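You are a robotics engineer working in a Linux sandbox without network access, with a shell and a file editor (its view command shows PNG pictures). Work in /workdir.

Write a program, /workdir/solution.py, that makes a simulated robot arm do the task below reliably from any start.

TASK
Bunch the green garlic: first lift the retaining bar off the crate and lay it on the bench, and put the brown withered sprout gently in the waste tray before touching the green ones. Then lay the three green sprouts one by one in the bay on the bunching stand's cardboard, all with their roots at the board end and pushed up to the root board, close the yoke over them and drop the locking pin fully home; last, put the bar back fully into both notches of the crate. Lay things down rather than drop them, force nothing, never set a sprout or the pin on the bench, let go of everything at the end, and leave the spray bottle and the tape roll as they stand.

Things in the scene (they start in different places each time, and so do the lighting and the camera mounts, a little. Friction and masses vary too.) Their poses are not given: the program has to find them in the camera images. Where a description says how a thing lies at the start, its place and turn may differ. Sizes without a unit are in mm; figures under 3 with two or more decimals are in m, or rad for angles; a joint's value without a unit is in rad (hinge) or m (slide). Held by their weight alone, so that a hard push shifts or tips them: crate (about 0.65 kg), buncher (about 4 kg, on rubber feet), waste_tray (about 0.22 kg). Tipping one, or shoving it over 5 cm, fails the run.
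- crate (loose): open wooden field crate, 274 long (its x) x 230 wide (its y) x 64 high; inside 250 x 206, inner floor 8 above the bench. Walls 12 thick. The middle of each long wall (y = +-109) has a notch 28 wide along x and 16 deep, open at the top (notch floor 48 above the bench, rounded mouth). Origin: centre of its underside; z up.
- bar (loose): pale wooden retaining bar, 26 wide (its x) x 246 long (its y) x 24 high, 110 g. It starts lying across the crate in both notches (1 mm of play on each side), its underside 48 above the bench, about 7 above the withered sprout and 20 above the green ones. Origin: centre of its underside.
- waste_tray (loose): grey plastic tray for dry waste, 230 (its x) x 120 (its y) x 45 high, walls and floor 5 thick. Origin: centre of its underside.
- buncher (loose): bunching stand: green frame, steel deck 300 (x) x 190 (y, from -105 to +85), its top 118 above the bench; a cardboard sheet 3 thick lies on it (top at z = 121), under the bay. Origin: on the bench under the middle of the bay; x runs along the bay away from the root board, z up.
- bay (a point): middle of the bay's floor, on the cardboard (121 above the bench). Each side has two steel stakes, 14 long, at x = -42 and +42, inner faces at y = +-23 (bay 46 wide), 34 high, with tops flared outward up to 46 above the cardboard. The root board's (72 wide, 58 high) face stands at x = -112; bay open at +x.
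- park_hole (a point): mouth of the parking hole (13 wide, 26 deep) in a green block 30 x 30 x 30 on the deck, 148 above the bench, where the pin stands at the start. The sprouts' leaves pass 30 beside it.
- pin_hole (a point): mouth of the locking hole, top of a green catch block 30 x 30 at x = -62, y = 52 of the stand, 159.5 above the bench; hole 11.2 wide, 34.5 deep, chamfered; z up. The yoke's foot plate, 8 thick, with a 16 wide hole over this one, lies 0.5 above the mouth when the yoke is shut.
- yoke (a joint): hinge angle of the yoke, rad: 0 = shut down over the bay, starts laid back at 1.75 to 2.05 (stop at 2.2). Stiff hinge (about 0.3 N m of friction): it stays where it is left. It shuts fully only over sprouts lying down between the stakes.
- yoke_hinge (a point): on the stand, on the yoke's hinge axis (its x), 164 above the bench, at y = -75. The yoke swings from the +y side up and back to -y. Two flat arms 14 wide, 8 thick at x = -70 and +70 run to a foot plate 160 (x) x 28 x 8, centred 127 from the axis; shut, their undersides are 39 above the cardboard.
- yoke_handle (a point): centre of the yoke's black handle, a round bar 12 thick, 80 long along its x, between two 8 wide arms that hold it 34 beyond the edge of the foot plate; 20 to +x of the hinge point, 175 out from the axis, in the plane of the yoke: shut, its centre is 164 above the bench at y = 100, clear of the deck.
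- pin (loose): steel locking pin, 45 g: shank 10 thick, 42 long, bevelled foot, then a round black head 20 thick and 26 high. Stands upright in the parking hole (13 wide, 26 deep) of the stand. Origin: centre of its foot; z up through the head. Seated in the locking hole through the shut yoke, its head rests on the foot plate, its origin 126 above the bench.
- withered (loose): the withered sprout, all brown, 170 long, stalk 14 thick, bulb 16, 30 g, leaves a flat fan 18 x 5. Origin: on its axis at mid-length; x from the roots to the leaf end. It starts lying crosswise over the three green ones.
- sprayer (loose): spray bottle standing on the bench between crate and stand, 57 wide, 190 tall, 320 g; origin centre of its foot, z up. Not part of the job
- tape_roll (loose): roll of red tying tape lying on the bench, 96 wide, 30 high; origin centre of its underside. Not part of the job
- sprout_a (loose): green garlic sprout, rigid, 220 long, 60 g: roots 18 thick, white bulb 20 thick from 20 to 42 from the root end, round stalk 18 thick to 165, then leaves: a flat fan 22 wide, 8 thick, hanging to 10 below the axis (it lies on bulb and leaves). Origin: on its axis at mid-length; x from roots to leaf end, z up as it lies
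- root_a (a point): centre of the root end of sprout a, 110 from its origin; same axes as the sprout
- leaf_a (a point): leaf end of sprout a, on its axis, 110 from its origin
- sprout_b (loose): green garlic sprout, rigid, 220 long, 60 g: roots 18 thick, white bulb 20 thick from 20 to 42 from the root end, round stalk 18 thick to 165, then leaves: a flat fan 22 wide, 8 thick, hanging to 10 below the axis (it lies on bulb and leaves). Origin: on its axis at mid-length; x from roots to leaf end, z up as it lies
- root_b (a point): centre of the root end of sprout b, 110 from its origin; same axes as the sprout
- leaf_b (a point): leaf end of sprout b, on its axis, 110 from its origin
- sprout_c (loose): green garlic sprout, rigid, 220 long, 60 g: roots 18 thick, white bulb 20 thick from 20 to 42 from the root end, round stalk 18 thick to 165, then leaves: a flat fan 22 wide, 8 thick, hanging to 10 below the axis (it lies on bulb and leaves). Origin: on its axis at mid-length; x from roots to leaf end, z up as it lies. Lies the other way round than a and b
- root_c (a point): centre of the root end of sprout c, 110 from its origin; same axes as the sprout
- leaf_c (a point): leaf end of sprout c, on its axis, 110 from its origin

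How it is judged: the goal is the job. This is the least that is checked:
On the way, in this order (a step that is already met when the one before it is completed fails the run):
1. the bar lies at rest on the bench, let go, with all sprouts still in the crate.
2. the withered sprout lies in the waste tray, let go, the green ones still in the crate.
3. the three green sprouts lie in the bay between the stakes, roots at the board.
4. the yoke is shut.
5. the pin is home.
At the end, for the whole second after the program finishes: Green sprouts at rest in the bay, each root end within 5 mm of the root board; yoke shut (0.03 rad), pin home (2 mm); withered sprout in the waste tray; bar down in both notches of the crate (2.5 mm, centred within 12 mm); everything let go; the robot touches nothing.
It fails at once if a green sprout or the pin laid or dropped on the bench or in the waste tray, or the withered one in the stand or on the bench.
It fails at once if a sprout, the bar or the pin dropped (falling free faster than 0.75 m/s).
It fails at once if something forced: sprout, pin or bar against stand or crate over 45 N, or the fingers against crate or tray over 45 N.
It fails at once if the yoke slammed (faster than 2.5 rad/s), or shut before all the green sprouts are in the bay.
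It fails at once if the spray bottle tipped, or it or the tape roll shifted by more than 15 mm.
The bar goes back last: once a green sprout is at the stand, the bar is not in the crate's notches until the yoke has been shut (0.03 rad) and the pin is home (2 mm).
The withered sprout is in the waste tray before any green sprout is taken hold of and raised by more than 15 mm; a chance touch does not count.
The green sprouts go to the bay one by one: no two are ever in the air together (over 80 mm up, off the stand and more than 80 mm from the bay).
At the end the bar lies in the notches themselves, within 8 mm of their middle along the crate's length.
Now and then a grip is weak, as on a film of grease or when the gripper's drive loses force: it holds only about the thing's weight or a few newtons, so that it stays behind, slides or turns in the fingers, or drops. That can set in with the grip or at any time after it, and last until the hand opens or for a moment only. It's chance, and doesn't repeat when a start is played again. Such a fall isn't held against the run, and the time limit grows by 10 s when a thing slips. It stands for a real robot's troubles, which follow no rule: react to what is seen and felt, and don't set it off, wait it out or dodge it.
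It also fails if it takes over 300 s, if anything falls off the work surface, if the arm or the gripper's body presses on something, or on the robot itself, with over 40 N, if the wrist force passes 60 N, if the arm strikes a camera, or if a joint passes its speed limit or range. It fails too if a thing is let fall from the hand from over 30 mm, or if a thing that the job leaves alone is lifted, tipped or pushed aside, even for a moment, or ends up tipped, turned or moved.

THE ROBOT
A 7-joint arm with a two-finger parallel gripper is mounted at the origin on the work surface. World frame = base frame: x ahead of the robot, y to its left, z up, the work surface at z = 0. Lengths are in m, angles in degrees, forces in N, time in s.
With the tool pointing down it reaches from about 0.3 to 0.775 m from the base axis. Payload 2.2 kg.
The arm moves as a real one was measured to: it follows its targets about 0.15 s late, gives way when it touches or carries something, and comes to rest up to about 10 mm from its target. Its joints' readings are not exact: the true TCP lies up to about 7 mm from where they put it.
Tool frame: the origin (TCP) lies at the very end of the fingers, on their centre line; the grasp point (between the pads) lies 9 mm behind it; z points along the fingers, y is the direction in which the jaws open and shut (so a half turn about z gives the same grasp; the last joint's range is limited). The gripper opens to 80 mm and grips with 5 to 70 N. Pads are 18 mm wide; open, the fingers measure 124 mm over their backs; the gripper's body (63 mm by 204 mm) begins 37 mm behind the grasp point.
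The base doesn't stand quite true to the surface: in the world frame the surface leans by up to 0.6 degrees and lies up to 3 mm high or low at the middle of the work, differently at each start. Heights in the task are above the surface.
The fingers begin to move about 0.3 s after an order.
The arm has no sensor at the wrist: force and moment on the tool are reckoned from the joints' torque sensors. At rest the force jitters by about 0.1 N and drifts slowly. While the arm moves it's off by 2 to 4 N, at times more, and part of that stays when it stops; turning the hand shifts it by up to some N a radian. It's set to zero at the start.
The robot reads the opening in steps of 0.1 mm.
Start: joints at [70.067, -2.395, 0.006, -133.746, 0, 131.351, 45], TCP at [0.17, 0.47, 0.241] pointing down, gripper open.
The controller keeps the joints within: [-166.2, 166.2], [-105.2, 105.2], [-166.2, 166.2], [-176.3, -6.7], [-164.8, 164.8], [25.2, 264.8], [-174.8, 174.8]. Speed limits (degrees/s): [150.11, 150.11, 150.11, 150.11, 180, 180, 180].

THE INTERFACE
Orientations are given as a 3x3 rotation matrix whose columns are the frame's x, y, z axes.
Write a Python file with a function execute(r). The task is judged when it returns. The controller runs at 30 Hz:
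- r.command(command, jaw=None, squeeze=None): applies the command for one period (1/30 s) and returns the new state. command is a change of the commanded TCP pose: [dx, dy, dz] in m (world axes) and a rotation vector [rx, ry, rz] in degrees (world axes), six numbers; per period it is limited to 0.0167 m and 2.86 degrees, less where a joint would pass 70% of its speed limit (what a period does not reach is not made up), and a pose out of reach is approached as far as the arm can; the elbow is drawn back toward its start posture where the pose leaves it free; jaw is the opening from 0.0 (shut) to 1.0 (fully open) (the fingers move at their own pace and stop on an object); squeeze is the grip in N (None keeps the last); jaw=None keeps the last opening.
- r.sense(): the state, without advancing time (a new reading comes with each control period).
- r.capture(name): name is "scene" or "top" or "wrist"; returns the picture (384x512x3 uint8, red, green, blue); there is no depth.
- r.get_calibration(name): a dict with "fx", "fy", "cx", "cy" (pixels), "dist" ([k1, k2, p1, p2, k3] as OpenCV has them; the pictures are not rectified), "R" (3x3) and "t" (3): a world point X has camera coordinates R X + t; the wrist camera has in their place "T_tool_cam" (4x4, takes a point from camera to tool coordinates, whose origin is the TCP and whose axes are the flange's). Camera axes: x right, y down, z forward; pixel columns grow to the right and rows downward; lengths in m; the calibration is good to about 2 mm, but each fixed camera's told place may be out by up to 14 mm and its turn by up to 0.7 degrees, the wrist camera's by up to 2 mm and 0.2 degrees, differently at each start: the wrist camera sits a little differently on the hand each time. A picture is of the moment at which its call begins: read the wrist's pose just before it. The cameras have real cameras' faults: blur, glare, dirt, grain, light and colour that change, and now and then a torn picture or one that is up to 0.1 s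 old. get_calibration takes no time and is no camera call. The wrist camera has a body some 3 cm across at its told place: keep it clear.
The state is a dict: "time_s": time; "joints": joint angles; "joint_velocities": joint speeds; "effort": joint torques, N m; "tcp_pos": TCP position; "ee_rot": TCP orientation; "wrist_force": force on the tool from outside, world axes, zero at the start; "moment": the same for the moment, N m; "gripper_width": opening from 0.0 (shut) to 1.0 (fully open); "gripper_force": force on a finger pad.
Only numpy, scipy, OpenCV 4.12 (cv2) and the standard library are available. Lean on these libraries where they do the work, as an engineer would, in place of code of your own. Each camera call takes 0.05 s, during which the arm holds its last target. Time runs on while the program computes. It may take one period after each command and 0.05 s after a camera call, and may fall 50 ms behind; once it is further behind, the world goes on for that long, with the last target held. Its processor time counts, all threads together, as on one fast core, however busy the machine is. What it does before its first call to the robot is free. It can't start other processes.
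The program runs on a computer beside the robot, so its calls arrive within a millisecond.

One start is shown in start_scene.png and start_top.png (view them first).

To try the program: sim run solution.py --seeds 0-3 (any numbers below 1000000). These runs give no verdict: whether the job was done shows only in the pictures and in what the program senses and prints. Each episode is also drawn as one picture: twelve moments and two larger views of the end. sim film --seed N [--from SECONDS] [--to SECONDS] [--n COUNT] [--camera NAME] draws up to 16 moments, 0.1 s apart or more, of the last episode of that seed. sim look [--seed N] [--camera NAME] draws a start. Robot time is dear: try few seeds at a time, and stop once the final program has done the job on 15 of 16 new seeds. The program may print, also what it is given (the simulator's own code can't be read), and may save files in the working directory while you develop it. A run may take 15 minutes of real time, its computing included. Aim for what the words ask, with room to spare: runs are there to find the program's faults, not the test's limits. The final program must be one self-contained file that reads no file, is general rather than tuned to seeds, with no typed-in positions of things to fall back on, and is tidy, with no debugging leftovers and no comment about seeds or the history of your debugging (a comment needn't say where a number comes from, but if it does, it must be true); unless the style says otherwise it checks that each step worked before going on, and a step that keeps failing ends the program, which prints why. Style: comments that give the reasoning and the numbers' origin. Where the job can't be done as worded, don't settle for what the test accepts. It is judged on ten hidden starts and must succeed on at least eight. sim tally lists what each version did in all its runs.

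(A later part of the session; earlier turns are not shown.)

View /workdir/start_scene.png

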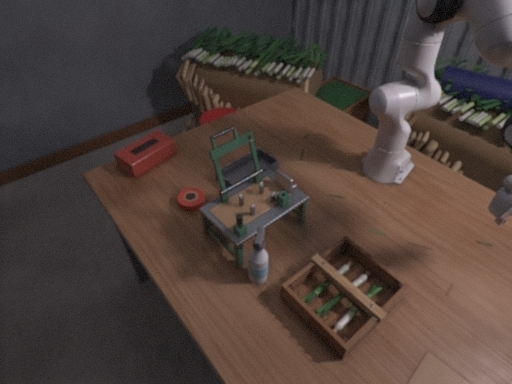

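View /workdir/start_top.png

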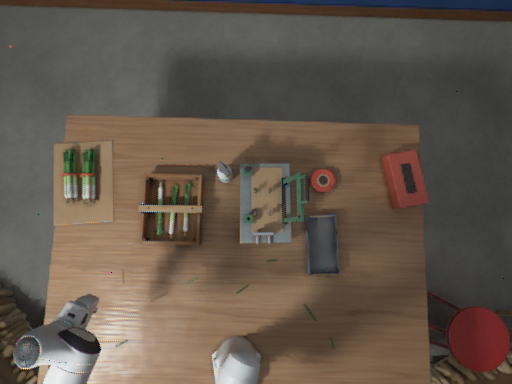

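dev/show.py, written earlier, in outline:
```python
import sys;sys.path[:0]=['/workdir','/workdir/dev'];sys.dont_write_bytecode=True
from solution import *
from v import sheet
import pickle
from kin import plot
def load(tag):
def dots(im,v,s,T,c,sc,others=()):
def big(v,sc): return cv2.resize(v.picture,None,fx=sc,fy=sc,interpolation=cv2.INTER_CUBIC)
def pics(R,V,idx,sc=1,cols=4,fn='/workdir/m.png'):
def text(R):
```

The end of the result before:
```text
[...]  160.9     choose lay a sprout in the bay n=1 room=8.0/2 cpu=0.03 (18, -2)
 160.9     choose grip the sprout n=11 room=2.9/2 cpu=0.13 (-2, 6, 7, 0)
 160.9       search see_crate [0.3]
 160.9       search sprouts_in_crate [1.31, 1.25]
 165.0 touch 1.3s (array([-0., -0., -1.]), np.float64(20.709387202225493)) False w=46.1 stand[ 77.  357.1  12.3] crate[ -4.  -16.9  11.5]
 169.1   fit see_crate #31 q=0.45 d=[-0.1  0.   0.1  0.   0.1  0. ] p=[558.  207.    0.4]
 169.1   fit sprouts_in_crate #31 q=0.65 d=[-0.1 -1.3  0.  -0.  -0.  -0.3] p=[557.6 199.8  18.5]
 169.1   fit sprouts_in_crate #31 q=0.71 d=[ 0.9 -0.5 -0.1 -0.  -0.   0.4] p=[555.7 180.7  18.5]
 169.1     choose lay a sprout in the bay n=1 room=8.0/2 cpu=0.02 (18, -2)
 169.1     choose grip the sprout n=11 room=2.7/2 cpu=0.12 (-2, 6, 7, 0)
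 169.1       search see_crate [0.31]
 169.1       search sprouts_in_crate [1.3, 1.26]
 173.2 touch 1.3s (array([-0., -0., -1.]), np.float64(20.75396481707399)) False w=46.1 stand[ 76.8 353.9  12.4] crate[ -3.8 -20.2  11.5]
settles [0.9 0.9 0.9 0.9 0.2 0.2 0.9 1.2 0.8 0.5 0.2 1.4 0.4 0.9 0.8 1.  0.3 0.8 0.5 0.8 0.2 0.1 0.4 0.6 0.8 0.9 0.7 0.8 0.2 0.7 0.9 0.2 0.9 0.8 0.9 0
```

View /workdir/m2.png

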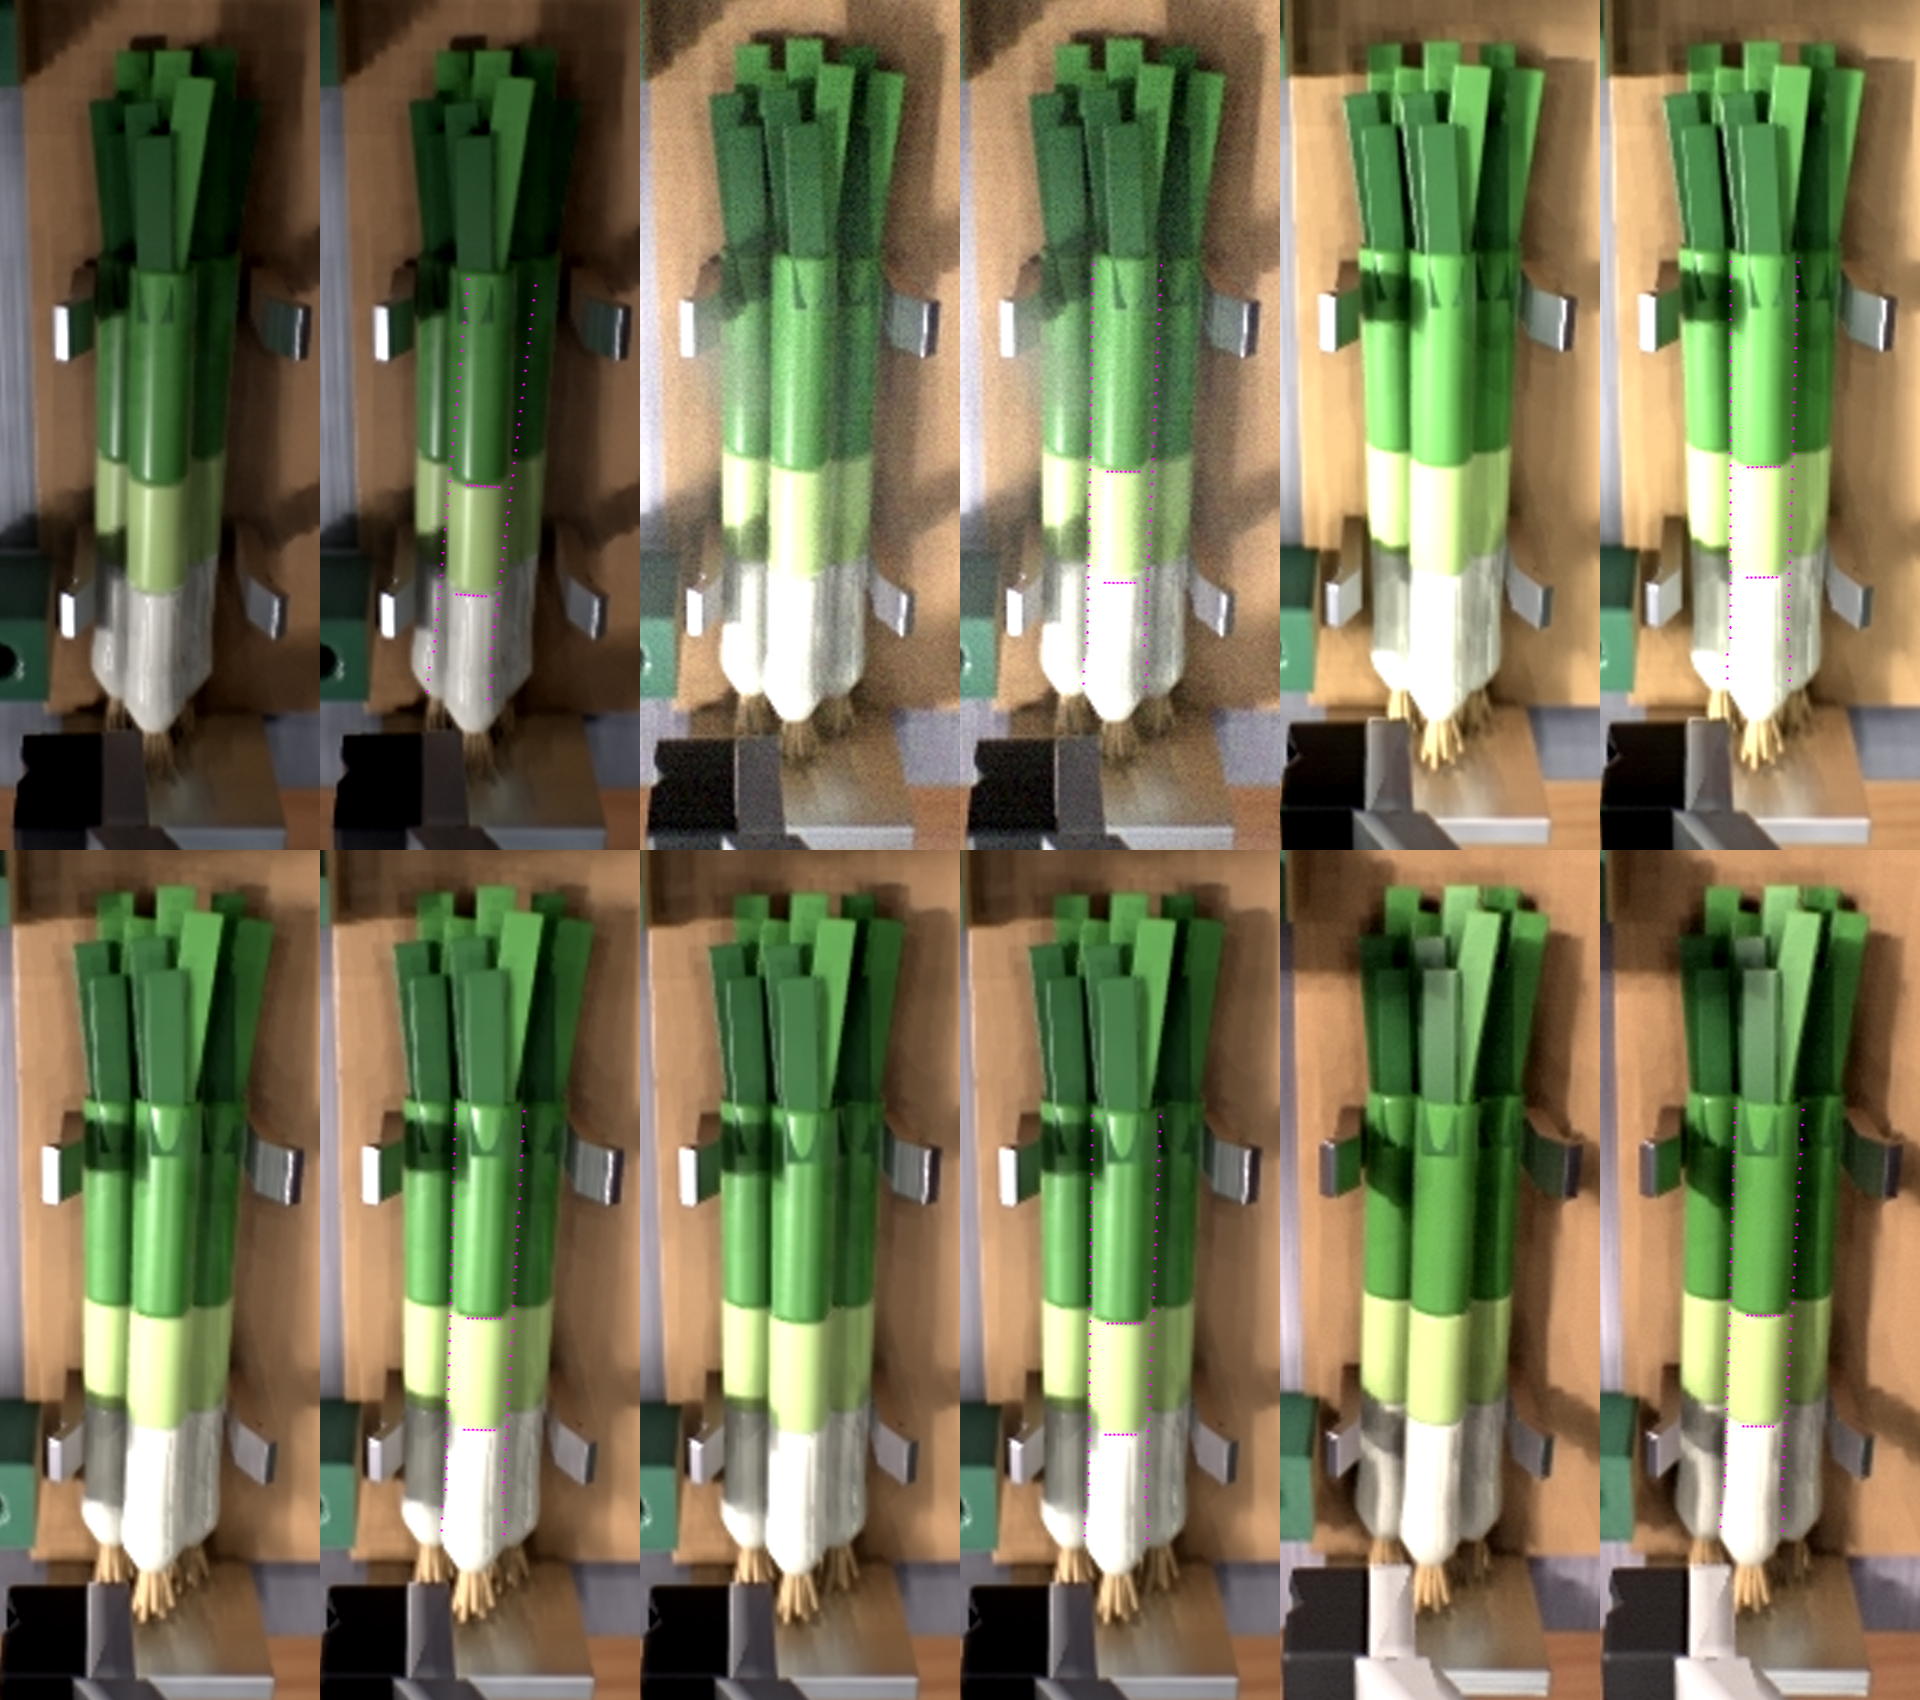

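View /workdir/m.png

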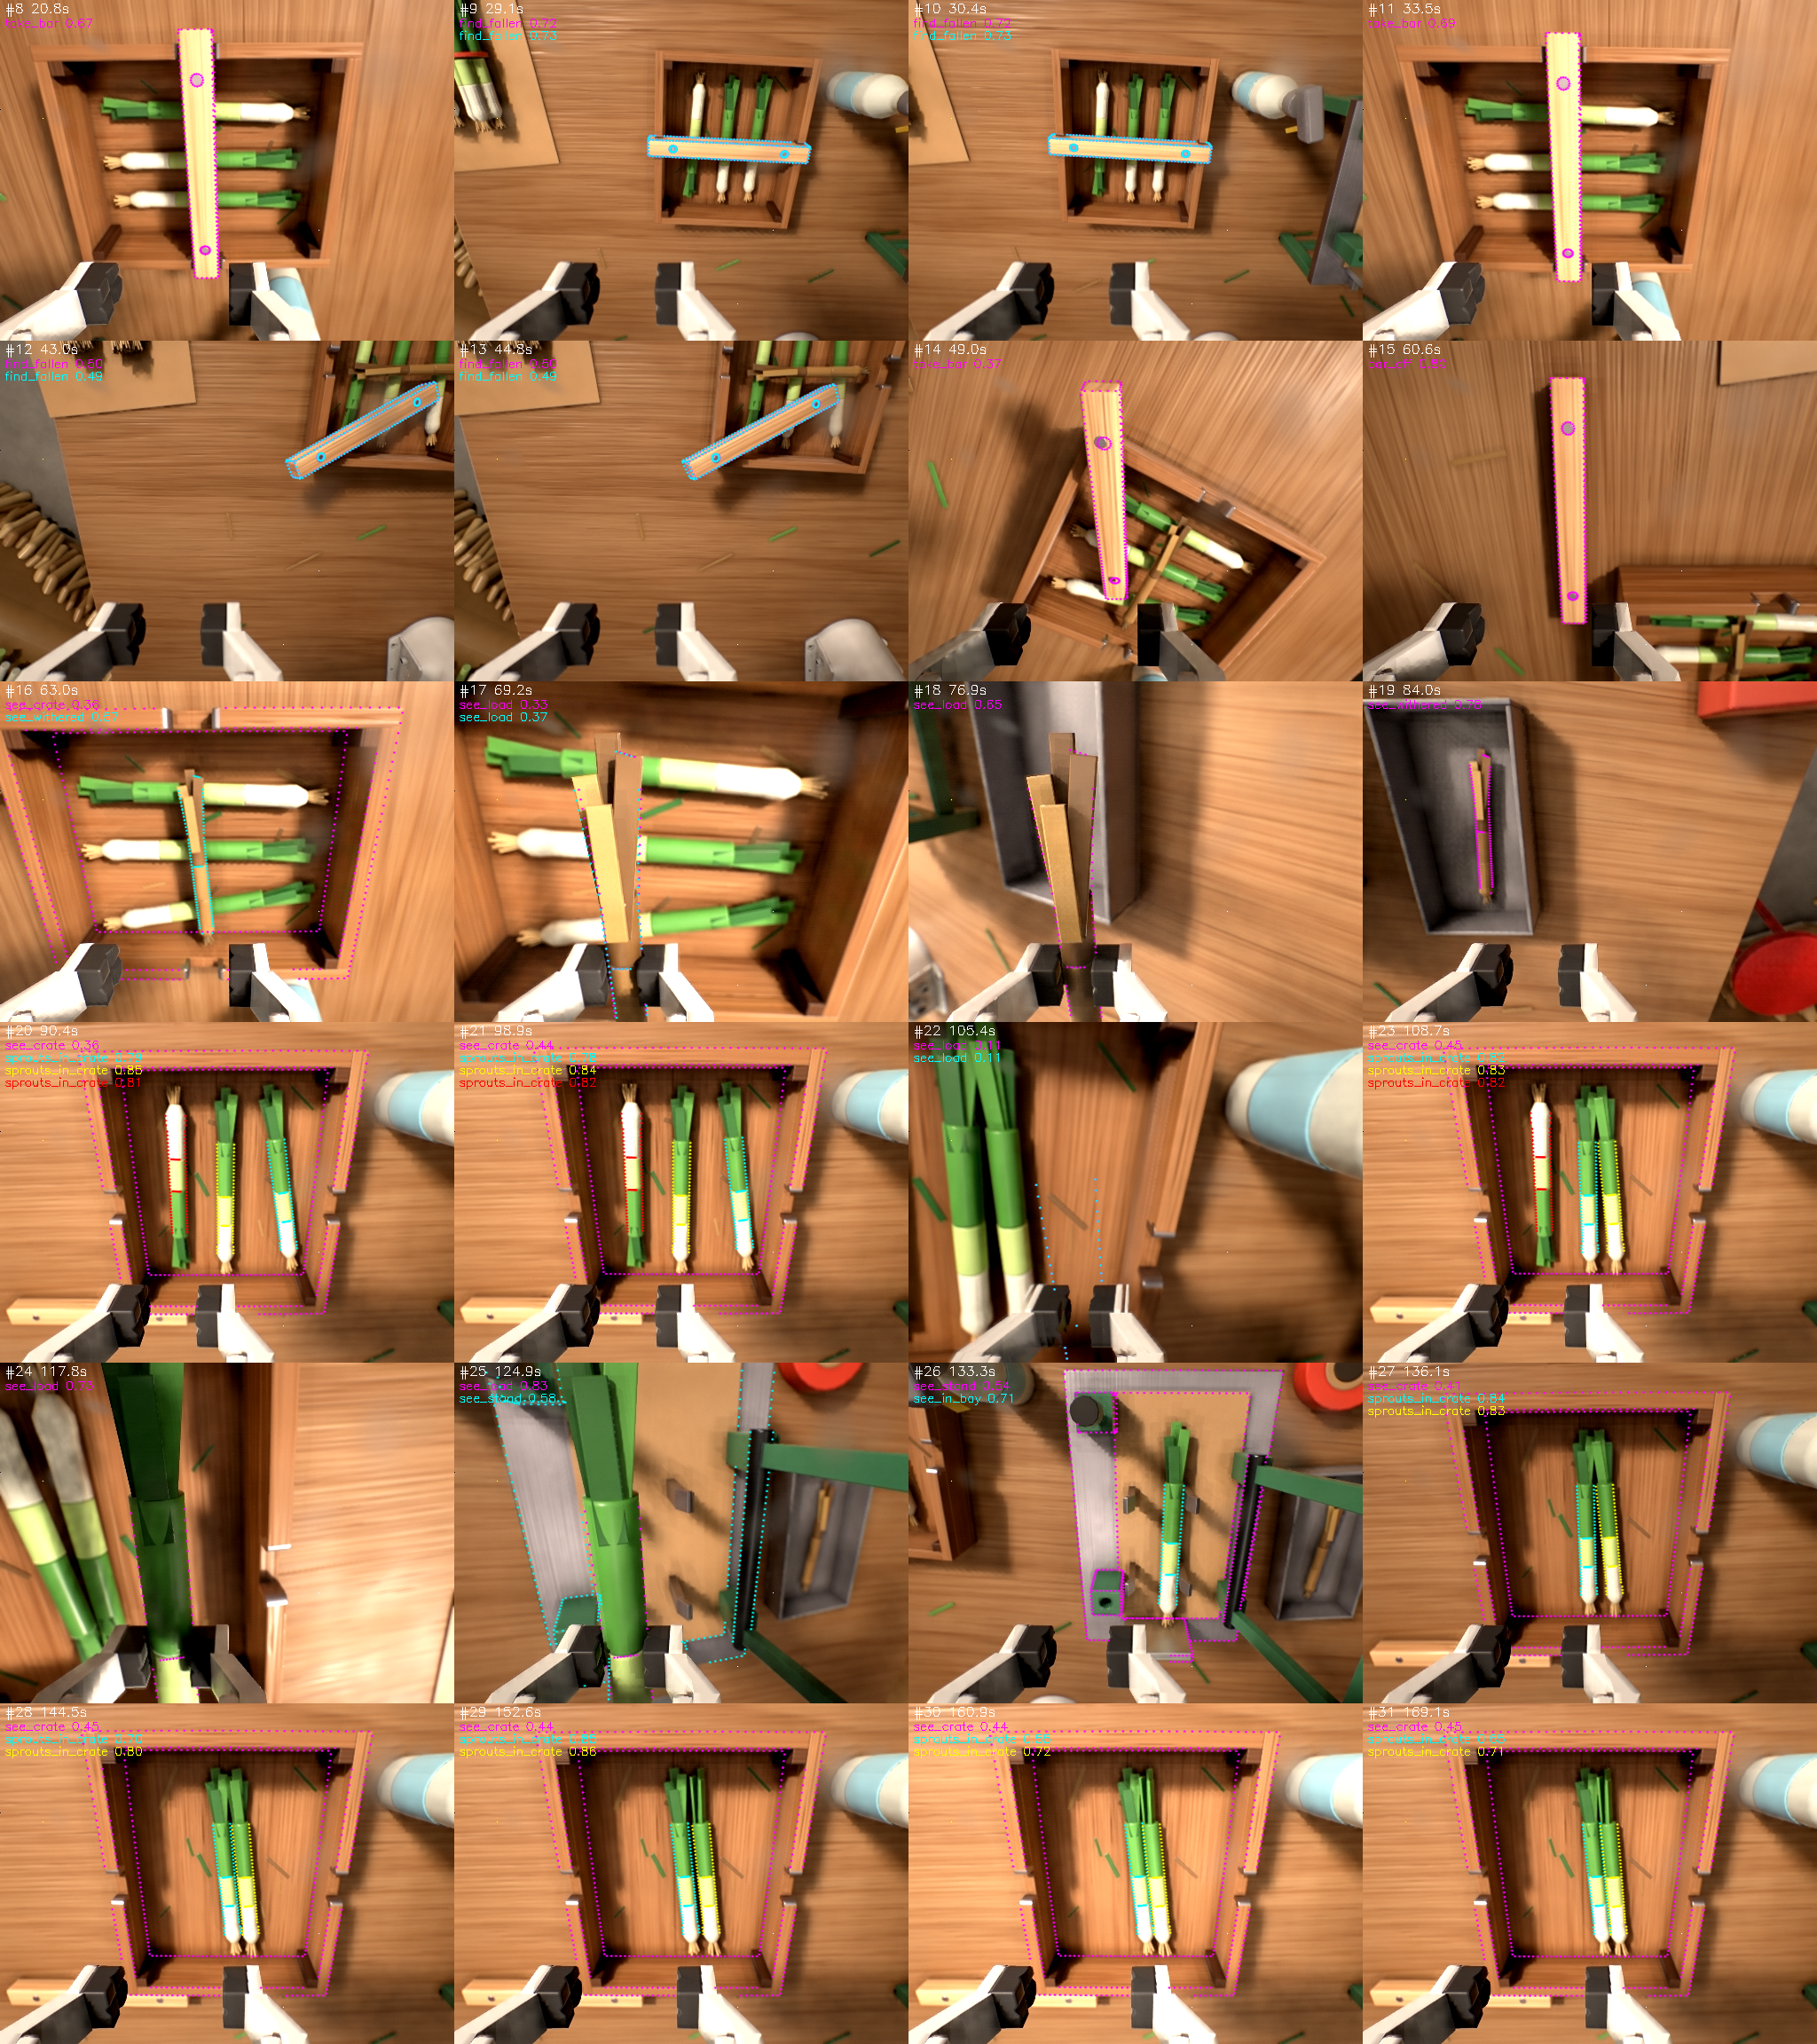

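```bash
cd /workdir/dev && cat > q5.py <<'E'
import pickle,glob,numpy as np,sys
for f in sorted(glob.glob('d/r_*.pkl')):
    R=pickle.load(open(f,'rb'));L=R['log'];T=np.array([l[0] for l in L]);P=np.array([l[5] for l in L]);W=np.array([l[4] for l in L]);G=[e for e in R['ev'] if e[0]=='grip'];held=0
    for e in G:
        i=np.searchsorted(T,e[2]);j=i
        while j<len(T) and abs(W[j]-e[6])<2:j+=1
        held+=T[min(j,len(T)-1)]-e[2]
        low=np.nonzero(P[i:j-4]<.6*e[3][1])[0]
        if len(low):print(' ',f,round(e[2],1),e[3],'low from',round(T[i+low[0]]-e[2],2),'n',len(low),'of',j-i,'min',P[i+low].min().round(1))
    print(f,len(G),round(held))
E
python3 q5.py; python3 show.py 24117 t | cut -c1-150 | tail -22;python3 show.py 38637 t | cut -c1-150 | tail -42| grep -v "move the"; cat > q6.py <<'E'
from show import *
R,V=load('24117');pics(R,V,range(len(V)-2,len(V)),2,2,'/workdir/m2.png')
R,V=load('38637');pics(R,V,range(len(V)-9,len(V)),1,3)
E
python3 q6.py
```

View /workdir/m2.png

View /workdir/m.png

```text
d/r_24117.pkl 2 10
  d/r_28566.pkl 39.6 (14, 30) low from 0.1 n 8 of 15 min 0.6
  d/r_28566.pkl 76.7 (18, 30) low from 0.57 n 3 of 294 min 4.3
d/r_28566.pkl 7 58
  d/r_30955.pkl 24.7 (26, 35) low from 0.1 n 7 of 14 min 6.0
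  d/r_30955.pkl 95.2 (18, 30) low from 0.1 n 8 of 15 min 1.1
d/r_30955.pkl 7 36
  d/r_35311.pkl 48.4 (14, 30) low from 0.07 n 9 of 15 min 2.4
d/r_35311.pkl 8 64
  d/r_38637.pkl 39.4 (14, 30) low from 0.07 n 9 of 15 min 1.8
  d/r_38637.pkl 47.4 (14, 30) low from 0.07 n 9 of 15 min 1.1
d/r_38637.pkl 5 32
  d/r_45986.pkl 119.5 (18, 30) low from 4.47 n 37 of 169 min 5.9
  d/r_45986.pkl 183.8 (26, 35) low from 2.87 n 4 of 229 min 10.6
d/r_45986.pkl 9 85
d/r_62333.pkl 8 76
d/r_69853.pkl 8 82
  35.3     choose grip the sprout n=1 room=17.6/2 cpu=0.01 (-40, 0, 0, 0)
  35.3     choose move the arm n=1 room=58.2/15 cpu=0.01 2
  35.3       search see_crate [0.22]
  35.3       search see_withered [0.14]
  39.1 touch 1.3s (array([-0., -0., -1.]), np.float64(20.344796403112223)) False w=28.0 stand[-41.  380.8  28.4] crate[  9.1 -39.5  27.7]
  39.7 grip 0.6s (14, 30) None w=13.1 stand[-40.5 380.7  28.5] crate[  9.6 -39.5  27.8]
  41.4   fit see_load #11 q=0.34 d=[ 0.8  0.3  1.1  0.  -1.2  0.3] p=[570.5 278.5 115. ]
  41.4   fit see_load #11 q=0.37 d=[ 3.9 -0.5 -2.1 -0.   6.2  0.2] p=[571.6 281.2 119.4]
  41.4     choose reach into the tray n=2 room=4.1/0 cpu=0.04 (0, -12, 0, 0, 0, np.float64(-39.88350328579969))
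  41.4     choose move the arm n=1 room=53.5/15 cpu=0.02 2
  41.4     choose move the arm n=1 room=54.0/15 cpu=0.03 2
  41.4     choose move the arm n=1 room=51.0/15 cpu=0.03 2
  46.1     choose reach into the tray n=16 room=4.2/0 cpu=0.21 (0, -12, 0, 0, 0, -40)
  46.1     choose move the arm n=1 room=60.8/15 cpu=0.02 2
  48.5     choose move the arm n=1 room=100.0/15 cpu=0.01 2
  49.8   fit find_fallen #13 q=0.73 d=[-2.   0.4 -7.2  0.   4.1  1.6] p=[ 312.7 -233.8    0.6]
  49.8   fit find_fallen #13 q=0.73 d=[-0.4  0.  -0.6  0.   0.9 -0. ] p=[ 312.3 -233.8   -0. ]
  49.8     choose grip the sprout n=4 room=25.4/2 cpu=0.05 (-40, 6, 0, 0)
  49.8       search find_fallen [0.21]
  49.8       search find_fallen [0.19]
  49.8       search find_fallen [0.09]
settles [0.9 0.5 0.9 0.9 0.4 0.2 0.9 1.2 0.3 0.9 0.9 0.8 0.2 0.7 0.4]
 106.0   fit find_fallen #20 q=0.14 d=[ 1.7 -0.5 -0.6  0.   1.2  0.3] p=[425.5  37.3 109.4]
 106.0   fit find_fallen #20 q=0.14 d=[ 0.  -0.1 -0.1  0.   0.3  0.3] p=[425.6  37.3 109.4]
 106.0       search find_fallen [0.63]
 106.0       search find_fallen [0.64]
 106.0       search find_fallen [0.65]
 106.0       search find_fallen [0.63]
 106.0       search find_fallen [0.64]
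 109.7   fit see_crate #21 q=0.46 d=[ 0.3 -0.2 -0.3 -0.1 -0.1  0. ] p=[539.3 210.8   1.8]
 109.7   fit sprouts_in_crate #21 q=0.50 d=[ 0.7 -0.4 -0.   0.   0.   1.6] p=[539.7 210.3  19.8]
 109.7   fit sprouts_in_crate #21 q=0.47 d=[ 1.7  1.3 -0.   0.   0.   2.7] p=[530.1 158.1  19.6]
 109.7   fit sprouts_in_crate #21 q=0.25 d=[ 0.8  0.3 -0.  -0.   0.   2.1] p=[538.1 229.   19.8]
 109.7       search see_crate [0.27]
 109.7       search sprouts_in_crate [0.88, 0.86, 0.63]
 113.5   fit find_fallen #23 q=0.15 d=[-4.6  3.4 -5.7  0.  -2.8  0. ] p=[401.5  36.5  66.2]
 113.5   fit find_fallen #23 q=0.15 d=[ 0.3  0.5 -0.8  0.  -0.2 -0.3] p=[401.   36.5  65.4]
 113.5       search find_fallen [0.64]
 113.5       search find_fallen [0.66]
 113.5       search find_fallen [0.65]
 113.5       search find_fallen [0.63]
 113.5       search find_fallen [0.64]
 117.2   fit see_crate #24 q=0.46 d=[ 0.   0.2 -0.1 -0.1 -0.1 -0. ] p=[539.3 210.9   1.8]
 117.2   fit sprouts_in_crate #24 q=0.49 d=[ 0.3 -0.4  0.   0.   0.   1.7] p=[539.4 210.5  19.8]
 117.2   fit sprouts_in_crate #24 q=0.48 d=[ 0.8  1.3 -0.   0.   0.   2.6] p=[531.1 158.3  19.6]
 117.2   fit sprouts_in_crate #24 q=0.24 d=[ 0.7  0.3 -0.  -0.   0.   2.1] p=[538.1 229.2  19.7]
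 117.2       search see_crate [0.28]
 117.2       search sprouts_in_crate [0.87, 0.86, 0.62]
 121.0   fit find_fallen #26 q=0.37 d=[-0.   4.  -3.1  0.  -2.1 -8.2] p=[ 581.7 -116.2  107.2]
 121.0   fit find_fallen #26 q=0.42 d=[-0.   1.9 -1.4  0.  -0.8 -3.1] p=[ 583.8 -116.4  106. ]
 121.0     choose lay a sprout in the bay n=1 room=6.0/2 cpu=0.03 (13, -2)
 121.0       search find_fallen [0.67]
 121.0       search find_fallen [0.69]
 121.0       search find_fallen [0.69]
 121.0       search find_fallen [0.65]
 121.0       search find_fallen [0.67]
settles [0.9 0.7 0.9 0.7 0.3 0.2 0.9 1.3 0.3 0.8 0.9 0.9 0.4 0.8 0.4 0.8 0.2 0.1 0.4 0.4 0.7 0.9 0.2 0.6 0.9 0.4 0.4 0.7 0.4 0.4 0.7 0.4]
```

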